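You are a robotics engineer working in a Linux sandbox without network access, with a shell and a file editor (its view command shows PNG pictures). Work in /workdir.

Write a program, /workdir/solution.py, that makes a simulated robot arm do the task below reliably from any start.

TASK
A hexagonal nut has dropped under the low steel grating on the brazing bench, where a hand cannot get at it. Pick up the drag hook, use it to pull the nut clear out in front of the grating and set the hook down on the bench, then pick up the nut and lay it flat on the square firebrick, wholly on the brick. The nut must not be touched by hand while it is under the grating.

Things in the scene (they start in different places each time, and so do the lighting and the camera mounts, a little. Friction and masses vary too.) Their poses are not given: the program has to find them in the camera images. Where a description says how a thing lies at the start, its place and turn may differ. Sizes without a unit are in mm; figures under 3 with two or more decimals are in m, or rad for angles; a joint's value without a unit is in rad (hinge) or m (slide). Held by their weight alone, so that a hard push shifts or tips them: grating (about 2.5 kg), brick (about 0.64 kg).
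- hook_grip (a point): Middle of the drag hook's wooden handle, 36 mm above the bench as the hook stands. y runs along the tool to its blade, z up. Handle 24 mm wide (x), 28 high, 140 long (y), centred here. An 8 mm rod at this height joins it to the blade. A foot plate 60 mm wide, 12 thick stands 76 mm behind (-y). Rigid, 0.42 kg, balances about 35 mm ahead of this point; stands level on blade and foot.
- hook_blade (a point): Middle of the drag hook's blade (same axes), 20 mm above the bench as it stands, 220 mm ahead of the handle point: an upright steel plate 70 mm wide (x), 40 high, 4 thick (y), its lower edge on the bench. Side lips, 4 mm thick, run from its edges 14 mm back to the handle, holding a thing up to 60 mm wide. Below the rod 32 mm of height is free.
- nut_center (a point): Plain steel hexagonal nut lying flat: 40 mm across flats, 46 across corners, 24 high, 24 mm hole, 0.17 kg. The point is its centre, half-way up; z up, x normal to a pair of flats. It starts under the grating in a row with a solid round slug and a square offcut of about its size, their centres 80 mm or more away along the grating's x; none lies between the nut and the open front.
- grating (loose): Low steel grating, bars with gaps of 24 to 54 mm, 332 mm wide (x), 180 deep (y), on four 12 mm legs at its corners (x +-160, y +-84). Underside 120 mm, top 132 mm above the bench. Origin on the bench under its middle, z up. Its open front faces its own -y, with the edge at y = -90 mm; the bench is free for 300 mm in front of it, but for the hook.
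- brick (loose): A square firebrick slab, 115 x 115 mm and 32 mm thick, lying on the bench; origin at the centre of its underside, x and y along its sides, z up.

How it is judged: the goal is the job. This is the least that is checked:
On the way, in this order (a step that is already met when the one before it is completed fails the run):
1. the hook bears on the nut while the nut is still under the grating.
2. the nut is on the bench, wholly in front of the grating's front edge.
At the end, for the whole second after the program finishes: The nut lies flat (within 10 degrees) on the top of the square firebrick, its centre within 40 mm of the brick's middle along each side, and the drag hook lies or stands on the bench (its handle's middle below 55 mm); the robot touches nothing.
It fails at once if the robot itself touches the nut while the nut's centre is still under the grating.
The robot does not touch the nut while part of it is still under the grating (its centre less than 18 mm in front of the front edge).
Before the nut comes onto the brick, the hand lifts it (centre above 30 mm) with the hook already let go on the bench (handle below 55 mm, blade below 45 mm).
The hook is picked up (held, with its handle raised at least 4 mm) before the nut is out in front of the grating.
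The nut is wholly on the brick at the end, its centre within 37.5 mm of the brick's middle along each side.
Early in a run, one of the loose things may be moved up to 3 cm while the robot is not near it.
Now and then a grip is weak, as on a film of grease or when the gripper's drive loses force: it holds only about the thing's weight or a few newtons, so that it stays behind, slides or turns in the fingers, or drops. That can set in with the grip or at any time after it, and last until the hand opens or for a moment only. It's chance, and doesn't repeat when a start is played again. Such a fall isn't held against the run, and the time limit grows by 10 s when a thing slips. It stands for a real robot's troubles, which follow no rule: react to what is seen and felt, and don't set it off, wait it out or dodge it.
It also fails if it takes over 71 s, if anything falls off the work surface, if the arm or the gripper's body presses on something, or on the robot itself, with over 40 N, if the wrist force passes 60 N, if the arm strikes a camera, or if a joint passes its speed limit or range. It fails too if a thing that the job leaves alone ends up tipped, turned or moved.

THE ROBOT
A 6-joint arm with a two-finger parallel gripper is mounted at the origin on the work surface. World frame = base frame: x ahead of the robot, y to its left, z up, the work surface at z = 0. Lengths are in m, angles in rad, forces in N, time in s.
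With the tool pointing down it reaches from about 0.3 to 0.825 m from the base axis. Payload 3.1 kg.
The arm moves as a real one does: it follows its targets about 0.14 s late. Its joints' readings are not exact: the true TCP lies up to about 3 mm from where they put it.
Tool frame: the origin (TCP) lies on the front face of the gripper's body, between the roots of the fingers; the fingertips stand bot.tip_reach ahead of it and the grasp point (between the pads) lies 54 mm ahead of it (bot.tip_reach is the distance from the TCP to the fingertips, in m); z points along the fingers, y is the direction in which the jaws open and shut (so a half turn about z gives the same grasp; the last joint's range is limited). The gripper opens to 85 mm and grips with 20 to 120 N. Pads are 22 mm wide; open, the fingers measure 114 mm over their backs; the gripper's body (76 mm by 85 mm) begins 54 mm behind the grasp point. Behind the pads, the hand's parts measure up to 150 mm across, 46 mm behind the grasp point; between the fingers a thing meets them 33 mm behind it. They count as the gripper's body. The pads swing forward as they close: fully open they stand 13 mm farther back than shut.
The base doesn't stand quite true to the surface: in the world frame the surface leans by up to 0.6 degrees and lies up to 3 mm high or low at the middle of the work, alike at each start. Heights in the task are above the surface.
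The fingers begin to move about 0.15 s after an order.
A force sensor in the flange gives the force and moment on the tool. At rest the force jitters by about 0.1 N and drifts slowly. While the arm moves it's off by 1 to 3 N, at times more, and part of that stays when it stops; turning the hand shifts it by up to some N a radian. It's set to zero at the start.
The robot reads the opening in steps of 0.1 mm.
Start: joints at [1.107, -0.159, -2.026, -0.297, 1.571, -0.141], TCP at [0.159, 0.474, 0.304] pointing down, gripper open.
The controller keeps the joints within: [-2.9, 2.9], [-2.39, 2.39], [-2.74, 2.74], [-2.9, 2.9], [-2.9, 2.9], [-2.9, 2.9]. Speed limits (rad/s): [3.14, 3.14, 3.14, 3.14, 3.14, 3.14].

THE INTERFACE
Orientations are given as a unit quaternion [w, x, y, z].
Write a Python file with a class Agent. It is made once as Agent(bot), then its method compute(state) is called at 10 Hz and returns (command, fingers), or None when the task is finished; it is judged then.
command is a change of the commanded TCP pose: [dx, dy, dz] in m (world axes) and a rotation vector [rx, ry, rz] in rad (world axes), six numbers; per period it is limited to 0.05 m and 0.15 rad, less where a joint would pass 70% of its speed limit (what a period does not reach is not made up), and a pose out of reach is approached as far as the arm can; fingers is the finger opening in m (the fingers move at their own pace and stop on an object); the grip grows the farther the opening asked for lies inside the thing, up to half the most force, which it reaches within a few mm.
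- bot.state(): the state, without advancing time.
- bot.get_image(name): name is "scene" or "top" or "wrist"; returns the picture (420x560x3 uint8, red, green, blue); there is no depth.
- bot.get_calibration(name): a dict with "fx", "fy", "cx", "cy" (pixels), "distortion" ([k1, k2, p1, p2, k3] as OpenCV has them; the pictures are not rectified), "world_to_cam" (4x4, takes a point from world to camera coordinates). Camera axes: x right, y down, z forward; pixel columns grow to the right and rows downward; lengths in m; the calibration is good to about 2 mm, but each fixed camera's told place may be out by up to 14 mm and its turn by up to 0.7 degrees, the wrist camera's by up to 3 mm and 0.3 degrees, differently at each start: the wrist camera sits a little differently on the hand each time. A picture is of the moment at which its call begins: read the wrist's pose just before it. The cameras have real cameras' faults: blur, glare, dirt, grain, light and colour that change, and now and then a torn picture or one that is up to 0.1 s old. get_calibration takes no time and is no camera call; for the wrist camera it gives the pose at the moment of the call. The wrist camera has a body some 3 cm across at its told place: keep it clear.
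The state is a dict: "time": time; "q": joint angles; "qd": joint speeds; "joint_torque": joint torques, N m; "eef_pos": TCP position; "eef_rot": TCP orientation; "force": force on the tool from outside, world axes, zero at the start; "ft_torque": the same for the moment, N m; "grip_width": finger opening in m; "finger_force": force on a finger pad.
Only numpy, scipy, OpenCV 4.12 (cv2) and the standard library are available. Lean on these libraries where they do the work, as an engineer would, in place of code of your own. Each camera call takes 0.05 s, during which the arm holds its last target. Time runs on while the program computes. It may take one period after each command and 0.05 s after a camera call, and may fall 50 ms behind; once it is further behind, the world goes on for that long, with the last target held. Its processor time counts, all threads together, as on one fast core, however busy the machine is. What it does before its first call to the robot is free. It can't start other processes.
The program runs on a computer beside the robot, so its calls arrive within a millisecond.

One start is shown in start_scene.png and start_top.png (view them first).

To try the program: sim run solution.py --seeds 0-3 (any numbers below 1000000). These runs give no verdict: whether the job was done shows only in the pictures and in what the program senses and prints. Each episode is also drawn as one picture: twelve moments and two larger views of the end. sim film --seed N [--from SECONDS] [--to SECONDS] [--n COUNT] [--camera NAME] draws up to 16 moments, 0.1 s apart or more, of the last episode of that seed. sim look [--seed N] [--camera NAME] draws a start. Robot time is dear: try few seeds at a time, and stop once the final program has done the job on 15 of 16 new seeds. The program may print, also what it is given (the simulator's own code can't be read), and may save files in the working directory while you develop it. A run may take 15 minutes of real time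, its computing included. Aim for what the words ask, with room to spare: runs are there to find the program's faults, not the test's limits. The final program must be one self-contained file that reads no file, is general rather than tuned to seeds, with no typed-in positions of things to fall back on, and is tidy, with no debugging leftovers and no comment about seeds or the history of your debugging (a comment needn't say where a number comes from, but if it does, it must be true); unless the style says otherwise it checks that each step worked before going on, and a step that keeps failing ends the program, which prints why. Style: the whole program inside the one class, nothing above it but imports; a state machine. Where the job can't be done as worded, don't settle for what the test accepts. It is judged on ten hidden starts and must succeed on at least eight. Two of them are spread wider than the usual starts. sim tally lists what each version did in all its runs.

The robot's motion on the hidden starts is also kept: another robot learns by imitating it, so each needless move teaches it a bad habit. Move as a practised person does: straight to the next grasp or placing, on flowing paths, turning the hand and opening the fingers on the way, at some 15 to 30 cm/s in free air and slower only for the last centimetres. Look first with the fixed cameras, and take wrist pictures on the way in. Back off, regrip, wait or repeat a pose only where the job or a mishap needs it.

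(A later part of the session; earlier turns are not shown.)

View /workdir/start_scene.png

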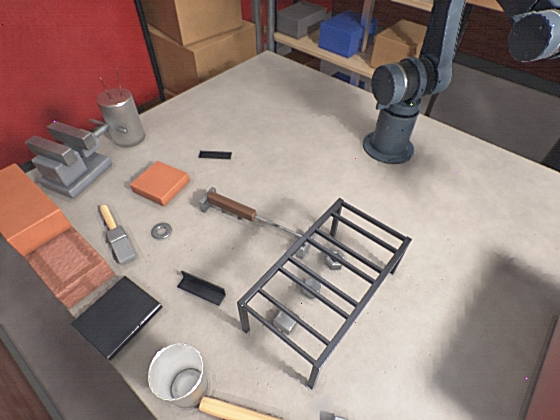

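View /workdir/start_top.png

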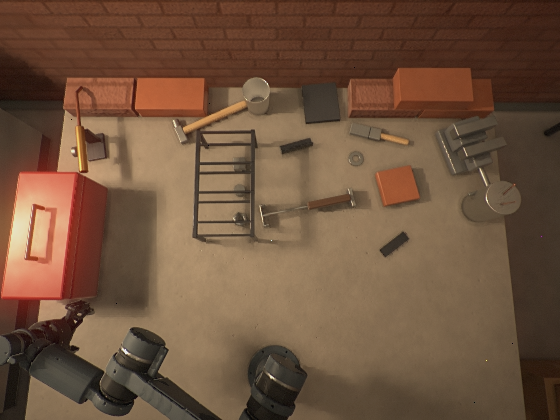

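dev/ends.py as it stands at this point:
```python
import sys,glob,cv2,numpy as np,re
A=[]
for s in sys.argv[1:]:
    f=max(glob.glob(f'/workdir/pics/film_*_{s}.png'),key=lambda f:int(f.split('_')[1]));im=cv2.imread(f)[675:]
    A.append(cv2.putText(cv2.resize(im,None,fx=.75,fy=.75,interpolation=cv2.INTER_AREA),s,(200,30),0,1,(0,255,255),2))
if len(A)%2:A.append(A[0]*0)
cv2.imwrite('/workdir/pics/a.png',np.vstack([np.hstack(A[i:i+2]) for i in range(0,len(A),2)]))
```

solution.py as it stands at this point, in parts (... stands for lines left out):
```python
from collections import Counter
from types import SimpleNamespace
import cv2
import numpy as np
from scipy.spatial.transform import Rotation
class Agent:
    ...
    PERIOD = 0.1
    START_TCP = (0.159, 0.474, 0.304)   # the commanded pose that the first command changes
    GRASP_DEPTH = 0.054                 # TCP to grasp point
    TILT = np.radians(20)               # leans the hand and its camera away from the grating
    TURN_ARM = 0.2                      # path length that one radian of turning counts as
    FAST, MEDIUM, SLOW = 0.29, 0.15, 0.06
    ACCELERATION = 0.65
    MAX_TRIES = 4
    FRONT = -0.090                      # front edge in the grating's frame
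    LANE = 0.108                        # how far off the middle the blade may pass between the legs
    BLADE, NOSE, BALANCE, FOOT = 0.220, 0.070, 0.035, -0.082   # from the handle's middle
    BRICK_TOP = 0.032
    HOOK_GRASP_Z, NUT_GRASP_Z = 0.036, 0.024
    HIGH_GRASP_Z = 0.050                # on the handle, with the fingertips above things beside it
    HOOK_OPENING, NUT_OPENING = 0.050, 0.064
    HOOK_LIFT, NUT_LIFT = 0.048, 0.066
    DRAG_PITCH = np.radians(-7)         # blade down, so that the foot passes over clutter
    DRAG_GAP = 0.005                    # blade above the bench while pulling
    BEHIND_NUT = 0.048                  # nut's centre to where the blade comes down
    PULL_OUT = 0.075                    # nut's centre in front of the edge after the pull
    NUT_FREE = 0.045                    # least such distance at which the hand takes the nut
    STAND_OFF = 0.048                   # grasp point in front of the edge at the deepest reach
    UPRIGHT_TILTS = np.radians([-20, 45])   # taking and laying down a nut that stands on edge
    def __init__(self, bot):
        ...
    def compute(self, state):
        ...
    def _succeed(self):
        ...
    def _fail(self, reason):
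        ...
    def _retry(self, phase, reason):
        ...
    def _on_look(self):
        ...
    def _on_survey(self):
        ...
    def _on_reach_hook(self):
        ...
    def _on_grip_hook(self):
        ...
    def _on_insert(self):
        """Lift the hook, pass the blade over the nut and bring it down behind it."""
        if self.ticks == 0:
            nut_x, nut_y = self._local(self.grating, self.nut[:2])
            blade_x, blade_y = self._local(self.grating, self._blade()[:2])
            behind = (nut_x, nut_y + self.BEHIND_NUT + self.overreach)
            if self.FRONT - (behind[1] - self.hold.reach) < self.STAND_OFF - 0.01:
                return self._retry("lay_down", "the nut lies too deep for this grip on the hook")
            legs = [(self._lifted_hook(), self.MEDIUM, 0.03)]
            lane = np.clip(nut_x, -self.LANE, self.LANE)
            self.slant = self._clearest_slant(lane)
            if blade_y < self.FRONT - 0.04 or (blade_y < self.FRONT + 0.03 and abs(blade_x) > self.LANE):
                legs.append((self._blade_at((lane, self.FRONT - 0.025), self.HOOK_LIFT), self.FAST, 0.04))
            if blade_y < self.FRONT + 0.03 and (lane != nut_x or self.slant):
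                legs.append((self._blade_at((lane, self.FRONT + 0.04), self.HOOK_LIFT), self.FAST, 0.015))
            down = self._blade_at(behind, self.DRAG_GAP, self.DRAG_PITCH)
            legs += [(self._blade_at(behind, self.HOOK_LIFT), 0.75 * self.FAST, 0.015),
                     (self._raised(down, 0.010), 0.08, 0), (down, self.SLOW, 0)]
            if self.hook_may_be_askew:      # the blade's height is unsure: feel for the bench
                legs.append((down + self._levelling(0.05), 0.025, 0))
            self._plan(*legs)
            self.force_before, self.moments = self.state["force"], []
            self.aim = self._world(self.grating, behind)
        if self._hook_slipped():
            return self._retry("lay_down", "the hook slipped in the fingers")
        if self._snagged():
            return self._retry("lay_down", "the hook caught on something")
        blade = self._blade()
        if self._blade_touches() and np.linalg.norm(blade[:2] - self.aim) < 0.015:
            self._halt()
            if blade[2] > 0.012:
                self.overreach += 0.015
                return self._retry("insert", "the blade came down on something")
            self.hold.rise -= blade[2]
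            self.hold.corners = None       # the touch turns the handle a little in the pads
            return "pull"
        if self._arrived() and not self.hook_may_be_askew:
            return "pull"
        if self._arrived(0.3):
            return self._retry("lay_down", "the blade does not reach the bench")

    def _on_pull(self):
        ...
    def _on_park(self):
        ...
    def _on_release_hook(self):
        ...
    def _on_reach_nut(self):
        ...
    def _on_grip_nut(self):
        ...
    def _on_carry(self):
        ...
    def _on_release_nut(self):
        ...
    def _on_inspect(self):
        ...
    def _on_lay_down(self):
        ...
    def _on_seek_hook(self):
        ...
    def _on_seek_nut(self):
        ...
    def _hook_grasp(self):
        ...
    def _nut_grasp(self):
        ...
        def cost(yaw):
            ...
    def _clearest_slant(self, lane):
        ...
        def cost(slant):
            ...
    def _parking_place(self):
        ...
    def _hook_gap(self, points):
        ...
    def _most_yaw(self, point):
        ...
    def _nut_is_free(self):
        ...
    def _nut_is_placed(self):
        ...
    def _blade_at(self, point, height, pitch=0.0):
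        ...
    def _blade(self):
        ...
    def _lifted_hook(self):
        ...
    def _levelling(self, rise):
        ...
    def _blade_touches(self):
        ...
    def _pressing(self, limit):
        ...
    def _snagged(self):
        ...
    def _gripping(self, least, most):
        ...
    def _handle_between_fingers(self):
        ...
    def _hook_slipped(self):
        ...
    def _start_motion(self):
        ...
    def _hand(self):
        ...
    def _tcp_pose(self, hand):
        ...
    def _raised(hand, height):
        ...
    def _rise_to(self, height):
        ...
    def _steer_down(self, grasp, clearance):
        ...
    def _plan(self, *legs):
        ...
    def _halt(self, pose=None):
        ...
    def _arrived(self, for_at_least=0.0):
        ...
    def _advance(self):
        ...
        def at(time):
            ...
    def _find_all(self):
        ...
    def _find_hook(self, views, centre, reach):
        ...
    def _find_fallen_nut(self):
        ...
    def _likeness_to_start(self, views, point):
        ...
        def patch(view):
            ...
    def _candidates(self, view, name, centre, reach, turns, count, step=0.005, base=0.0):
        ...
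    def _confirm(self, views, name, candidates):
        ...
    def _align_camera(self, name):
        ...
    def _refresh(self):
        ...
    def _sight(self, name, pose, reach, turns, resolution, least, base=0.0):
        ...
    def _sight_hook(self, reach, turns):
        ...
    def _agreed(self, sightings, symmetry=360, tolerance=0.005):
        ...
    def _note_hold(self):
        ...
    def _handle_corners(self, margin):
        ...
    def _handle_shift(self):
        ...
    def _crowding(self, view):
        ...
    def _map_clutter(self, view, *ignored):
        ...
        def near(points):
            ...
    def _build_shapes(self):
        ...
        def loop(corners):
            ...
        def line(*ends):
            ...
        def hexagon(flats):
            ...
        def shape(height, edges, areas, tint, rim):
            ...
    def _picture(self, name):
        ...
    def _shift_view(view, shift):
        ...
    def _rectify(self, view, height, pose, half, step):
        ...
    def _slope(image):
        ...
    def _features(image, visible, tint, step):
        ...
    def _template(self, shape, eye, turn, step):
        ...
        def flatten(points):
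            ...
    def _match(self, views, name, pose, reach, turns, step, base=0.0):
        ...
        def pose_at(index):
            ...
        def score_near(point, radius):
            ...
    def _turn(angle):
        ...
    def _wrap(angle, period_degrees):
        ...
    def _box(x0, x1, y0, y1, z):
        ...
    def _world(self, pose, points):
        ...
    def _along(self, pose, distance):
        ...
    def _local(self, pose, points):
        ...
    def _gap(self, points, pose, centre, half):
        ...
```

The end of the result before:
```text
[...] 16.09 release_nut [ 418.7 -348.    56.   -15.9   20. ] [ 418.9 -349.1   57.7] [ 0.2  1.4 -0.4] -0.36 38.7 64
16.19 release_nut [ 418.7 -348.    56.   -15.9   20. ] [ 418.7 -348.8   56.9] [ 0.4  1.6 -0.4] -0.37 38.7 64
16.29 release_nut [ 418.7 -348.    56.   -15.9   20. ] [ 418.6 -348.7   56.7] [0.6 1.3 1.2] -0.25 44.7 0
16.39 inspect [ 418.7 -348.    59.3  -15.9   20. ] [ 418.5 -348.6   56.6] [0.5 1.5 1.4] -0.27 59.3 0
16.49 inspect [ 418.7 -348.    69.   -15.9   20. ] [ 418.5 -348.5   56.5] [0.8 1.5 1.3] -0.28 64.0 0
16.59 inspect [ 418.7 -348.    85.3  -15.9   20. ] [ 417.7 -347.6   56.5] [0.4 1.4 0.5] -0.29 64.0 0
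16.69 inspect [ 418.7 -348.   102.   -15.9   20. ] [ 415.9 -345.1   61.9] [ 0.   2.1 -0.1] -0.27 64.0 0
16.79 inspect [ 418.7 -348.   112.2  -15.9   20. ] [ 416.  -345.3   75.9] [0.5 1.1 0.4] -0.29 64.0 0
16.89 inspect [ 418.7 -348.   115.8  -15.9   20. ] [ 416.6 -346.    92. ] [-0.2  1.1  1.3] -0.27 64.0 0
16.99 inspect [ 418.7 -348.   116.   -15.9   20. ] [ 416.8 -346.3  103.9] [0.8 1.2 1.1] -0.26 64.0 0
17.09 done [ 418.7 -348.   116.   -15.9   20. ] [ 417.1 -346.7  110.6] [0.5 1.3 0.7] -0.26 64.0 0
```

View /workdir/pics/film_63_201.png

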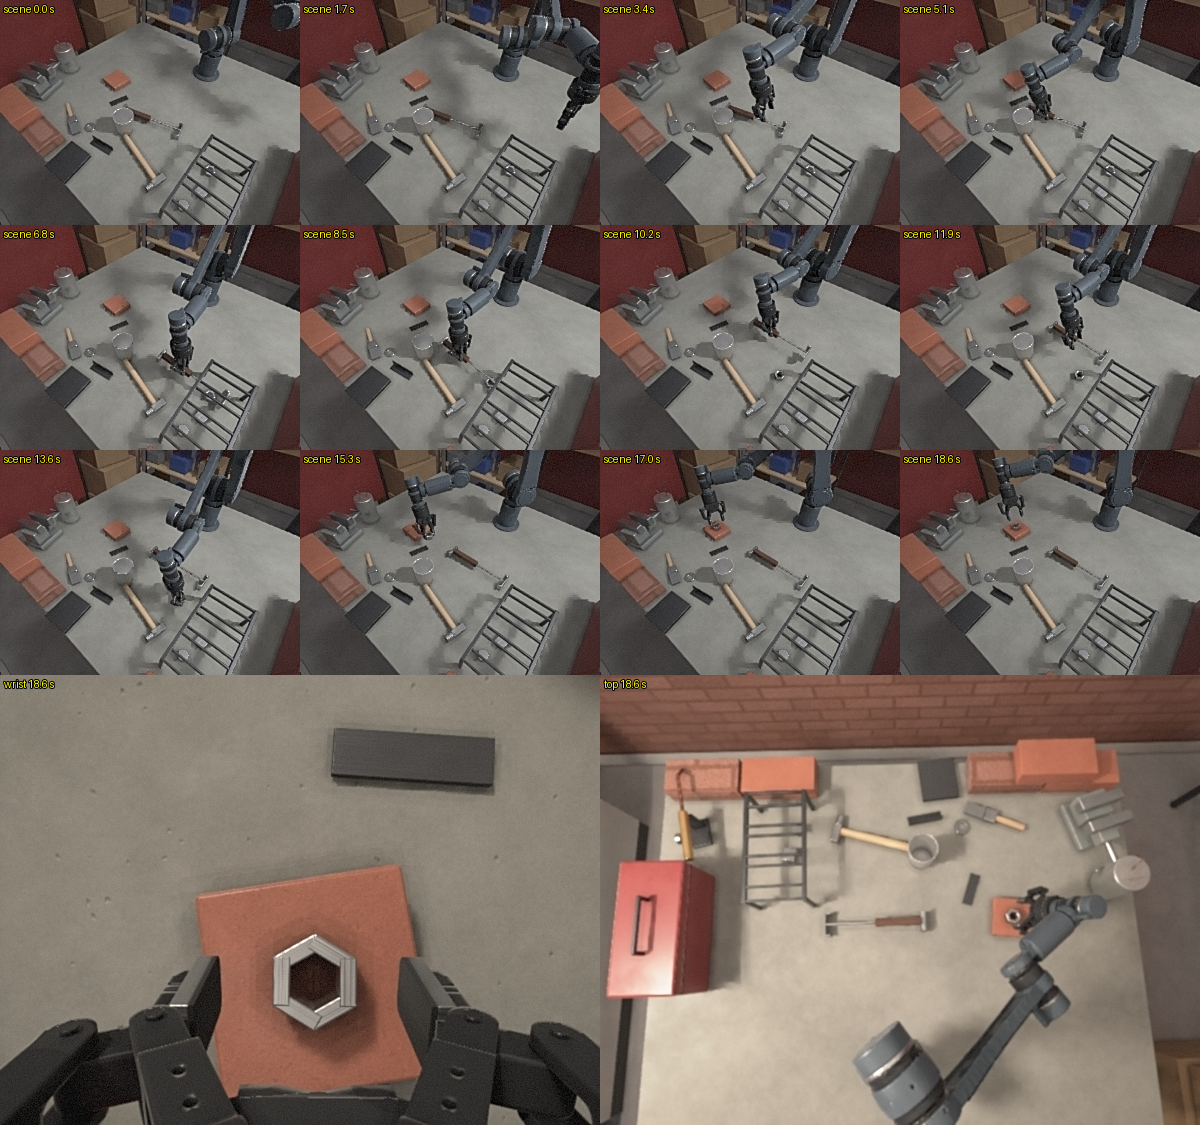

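```bash
cd /workdir && sim run solution.py --seeds 300-307; sim tally | tail -2; python3 dev/ends.py 300 301 302 303 304 305 306 307
```

View /workdir/pics/a.png

```text
seed 300: ran (19.5 s, 0.35 s of it while the program computed)
  peaks (forces smoothed over 0.04 s; joint_speed as a share of its limit): {'wrist_N': 5.7, 'joint_speed': 0.29}
  printed:
    Done at 18.1 s: the nut lies flat, 8 mm from the brick's middle.
seed 301: ran (19.22 s, 0.28 s of it while the program computed)
  peaks (forces smoothed over 0.04 s; joint_speed as a share of its limit): {'wrist_N': 5.69, 'joint_speed': 0.4}
  printed:
    Done at 17.9 s: the nut lies flat, 5 mm from the brick's middle.
seed 302: ran (19.54 s, 0.29 s of it while the program computed)
  peaks (forces smoothed over 0.04 s; joint_speed as a share of its limit): {'wrist_N': 5.79, 'joint_speed': 0.33}
  printed:
    7.6 s: the blade came down on something; trying again.
    Done at 18.2 s: the nut lies flat, 6 mm from the brick's middle.
seed 303: ran (18.6 s, 0.4 s of it while the program computed)
  peaks (forces smoothed over 0.04 s; joint_speed as a share of its limit): {'wrist_N': 5.67, 'joint_speed': 0.48}
  printed:
    Done at 17.2 s: the nut lies flat, 9 mm from the brick's middle.
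seed 304: ran (17.82 s, 0.47 s of it while the program computed)
  peaks (forces smoothed over 0.04 s; joint_speed as a share of its limit): {'wrist_N': 5.49, 'joint_speed': 0.28}
  printed:
    Done at 16.5 s: the nut lies flat, 7 mm from the brick's middle.
seed 305: ran (18.52 s, 0.42 s of it while the program computed)
  peaks (forces smoothed over 0.04 s; joint_speed as a share of its limit): {'wrist_N': 5.82, 'joint_speed': 0.5}
  printed:
    Done at 17.2 s: the nut lies flat, 15 mm from the brick's middle.
seed 306: ran (18.6 s, 0.35 s of it while the program computed)
  peaks (forces smoothed over 0.04 s; joint_speed as a share of its limit): {'wrist_N': 5.83, 'joint_speed': 0.53}
  printed:
    Done at 17.2 s: the nut lies flat, 12 mm from the brick's middle.
seed 307: ran (18.49 s, 0.54 s of it while the program computed)
  peaks (forces smoothed over 0.04 s; joint_speed as a share of its limit): {'wrist_N': 5.73, 'joint_speed': 0.4}
  printed:
    Done at 17.1 s: the nut lies flat, 12 mm from the brick's middle.
seed 300 drawn, picture: /workdir/pics/film_72_300.png
seed 301 drawn, picture: /workdir/pics/film_72_301.png
seed 302 drawn, picture: /workdir/pics/film_72_302.png
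seed 303 drawn, picture: /workdir/pics/film_72_303.png
seed 304 drawn, picture: /workdir/pics/film_72_304.png
seed 305 drawn, picture: /workdir/pics/film_72_305.png
seed 306 drawn, picture: /workdir/pics/film_72_306.png
seed 307 drawn, picture: /workdir/pics/film_72_307.png
8 run
version 20, solution.py as it stands: 9 runs, on seeds 201,300-307; peak wrist force 18 N, highest fall 2 mm, largest shift of a thing to be left alone 0 mm
version 21, dev/logged.py: 1 runs, on seeds 201; peak wrist force 6 N, highest fall 1 mm, largest shift of a thing to be left alone 0 mm
```

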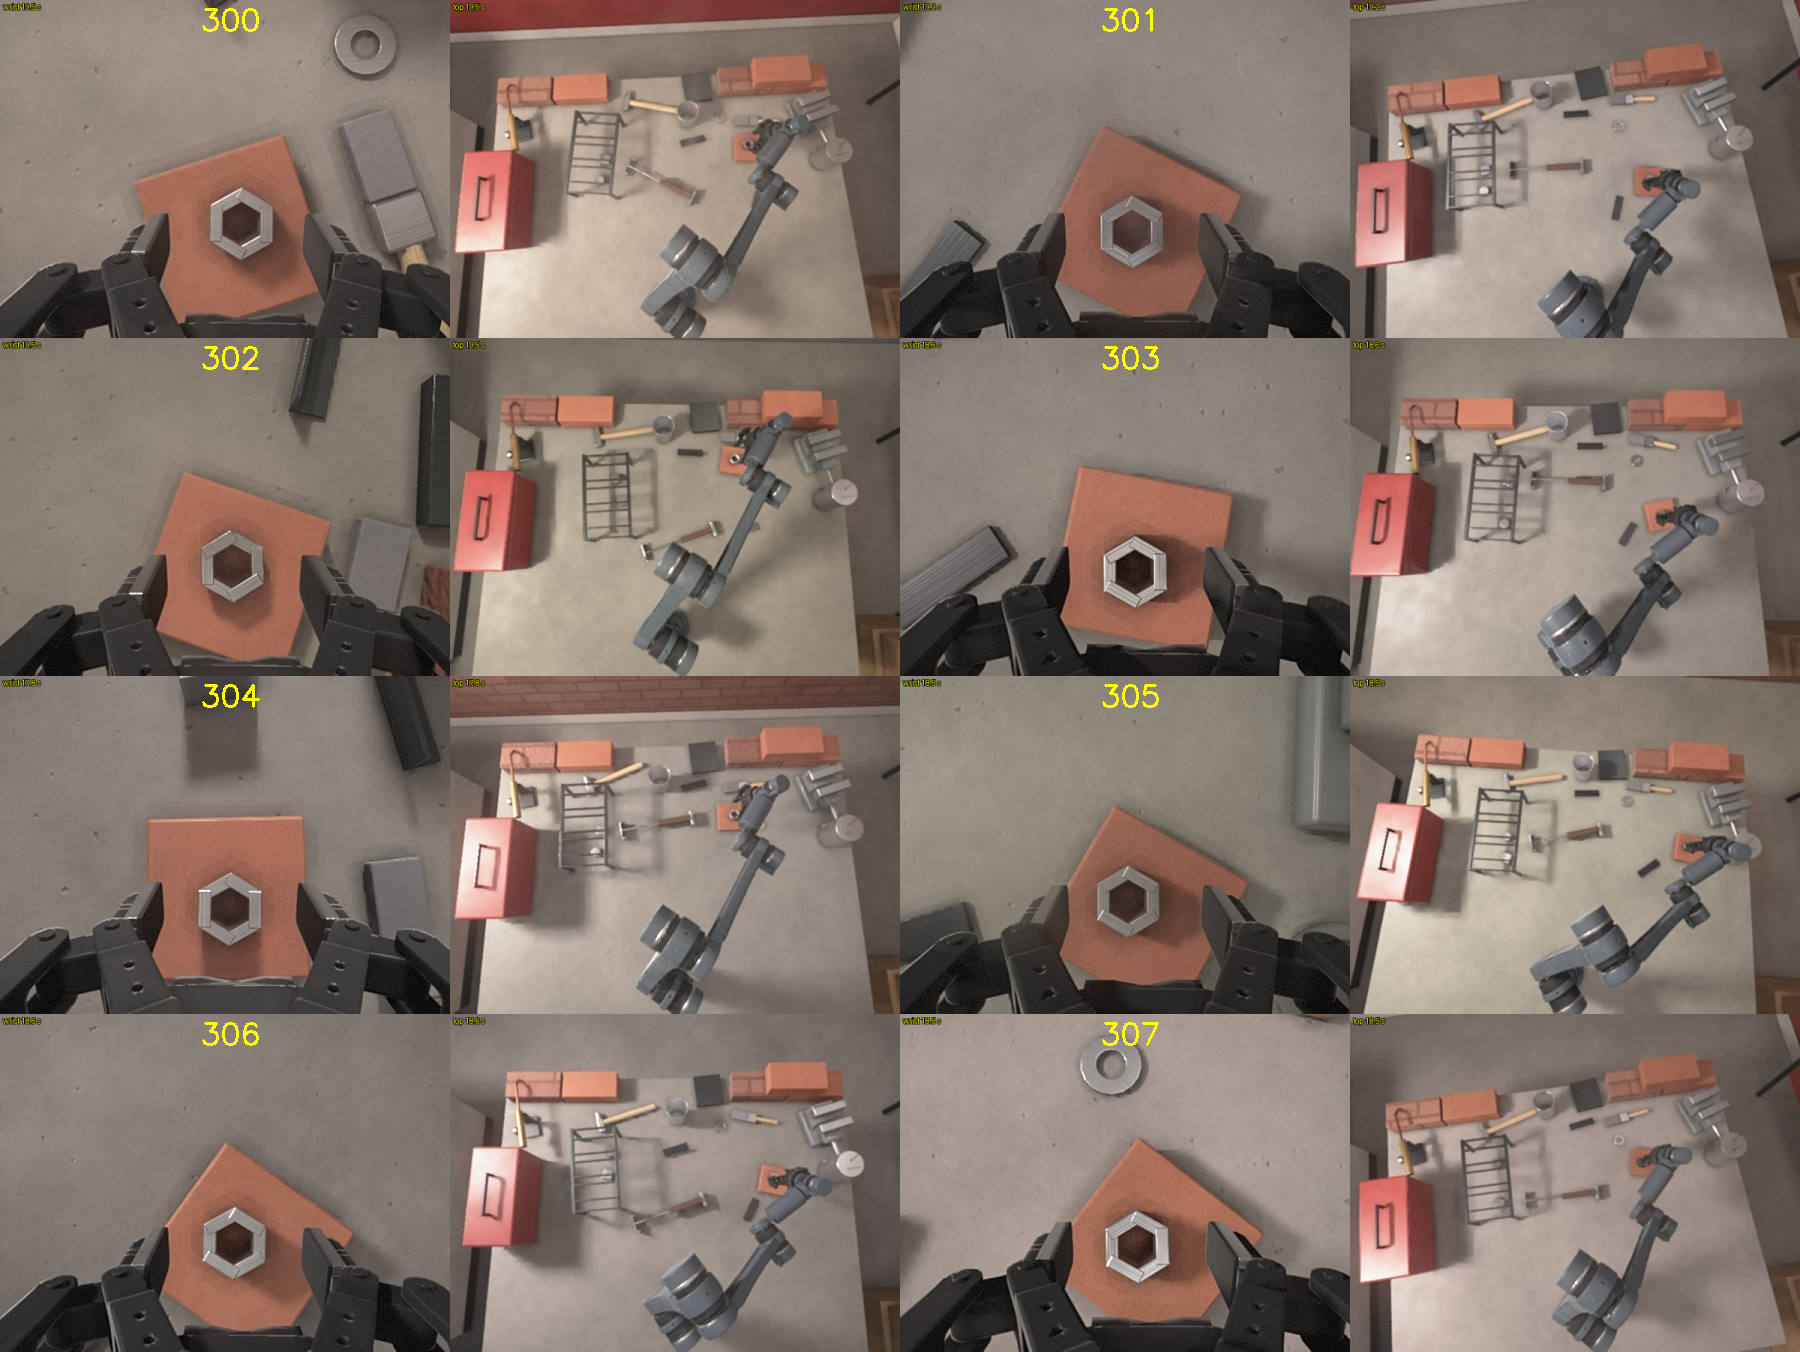

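```bash
cd /workdir && sim film --seed 302 --from 6.4 --to 9.4 --n 16 --camera wrist
```

```text
picture: /workdir/pics/part_54_302.png
```

View /workdir/pics/part_54_302.png

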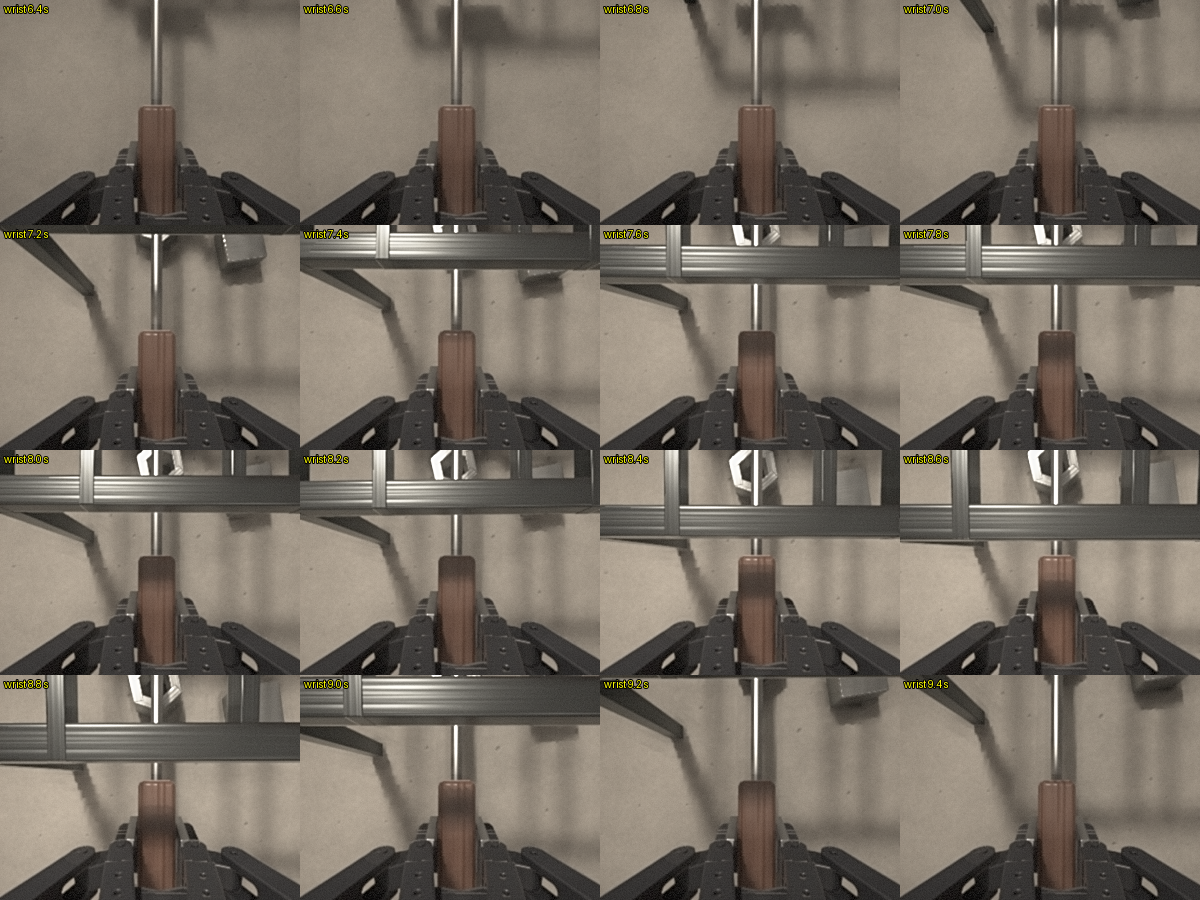

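```bash
cd /workdir && python3 - <<'E'
s=open('solution.py').read()
a="""        if self._blade_touches() and np.linalg.norm(blade[:2] - self.aim) < 0.015:
"""
b="""        if self._blade_touches() and blade[2] < 0.030 and np.linalg.norm(blade[:2] - self.aim) < 0.015:
"""
assert s.count(a)==1
open('solution.py','w').write(s.replace(a,b))
E
sim run solution.py --seeds 400-407 | grep -v drawn; sim tally | tail -1; python3 dev/ends.py 400 401 402 403 404 405 406 407
```

View /workdir/pics/a.png

```text
seed 400: ran (20.42 s, 0.42 s of it while the program computed)
  peaks (forces smoothed over 0.04 s; joint_speed as a share of its limit): {'wrist_N': 7.95, 'joint_speed': 0.47}
  printed:
    Done at 19.1 s: the nut lies flat, 2 mm from the brick's middle.
seed 401: ran (18.89 s, 0.39 s of it while the program computed)
  peaks (forces smoothed over 0.04 s; joint_speed as a share of its limit): {'wrist_N': 5.66, 'joint_speed': 0.27}
  printed:
    Done at 17.5 s: the nut lies flat, 6 mm from the brick's middle.
seed 402: ran (18.77 s, 0.38 s of it while the program computed)
  peaks (forces smoothed over 0.04 s; joint_speed as a share of its limit): {'wrist_N': 6.53, 'joint_speed': 0.25}
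  printed:
    Done at 17.4 s: the nut lies flat, 3 mm from the brick's middle.
seed 403: ran (23.32 s, 0.42 s of it while the program computed)
  peaks (forces smoothed over 0.04 s; joint_speed as a share of its limit): {'wrist_N': 5.97, 'joint_speed': 0.52}
  printed:
    5.9 s: the hook slipped in the fingers; trying again.
    Done at 22.0 s: the nut lies flat, 8 mm from the brick's middle.
seed 404: ran (18.58 s, 0.13 s of it while the program computed)
  peaks (forces smoothed over 0.04 s; joint_speed as a share of its limit): {'wrist_N': 5.86, 'joint_speed': 0.25}
  printed:
    Done at 17.2 s: the nut lies flat, 13 mm from the brick's middle.
seed 405: ran (19.16 s, 0.36 s of it while the program computed)
  peaks (forces smoothed over 0.04 s; joint_speed as a share of its limit): {'wrist_N': 5.86, 'joint_speed': 0.41}
  printed:
    Done at 17.8 s: the nut lies flat, 9 mm from the brick's middle.
seed 406: ran (17.17 s, 0.37 s of it while the program computed)
  peaks (forces smoothed over 0.04 s; joint_speed as a share of its limit): {'wrist_N': 5.33, 'joint_speed': 0.41}
  printed:
    Done at 15.8 s: the nut lies flat, 9 mm from the brick's middle.
seed 407: ran (18.72 s, 0.38 s of it while the program computed)
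  peaks (forces smoothed over 0.04 s; joint_speed as a share of its limit): {'wrist_N': 5.67, 'joint_speed': 0.49}
  printed:
    Done at 17.4 s: the nut lies flat, 5 mm from the brick's middle.
8 run
version 22, solution.py as it stands: 8 runs, on seeds 400-407; peak wrist force 8 N, highest fall 2 mm, largest shift of a thing to be left alone 0 mm
```

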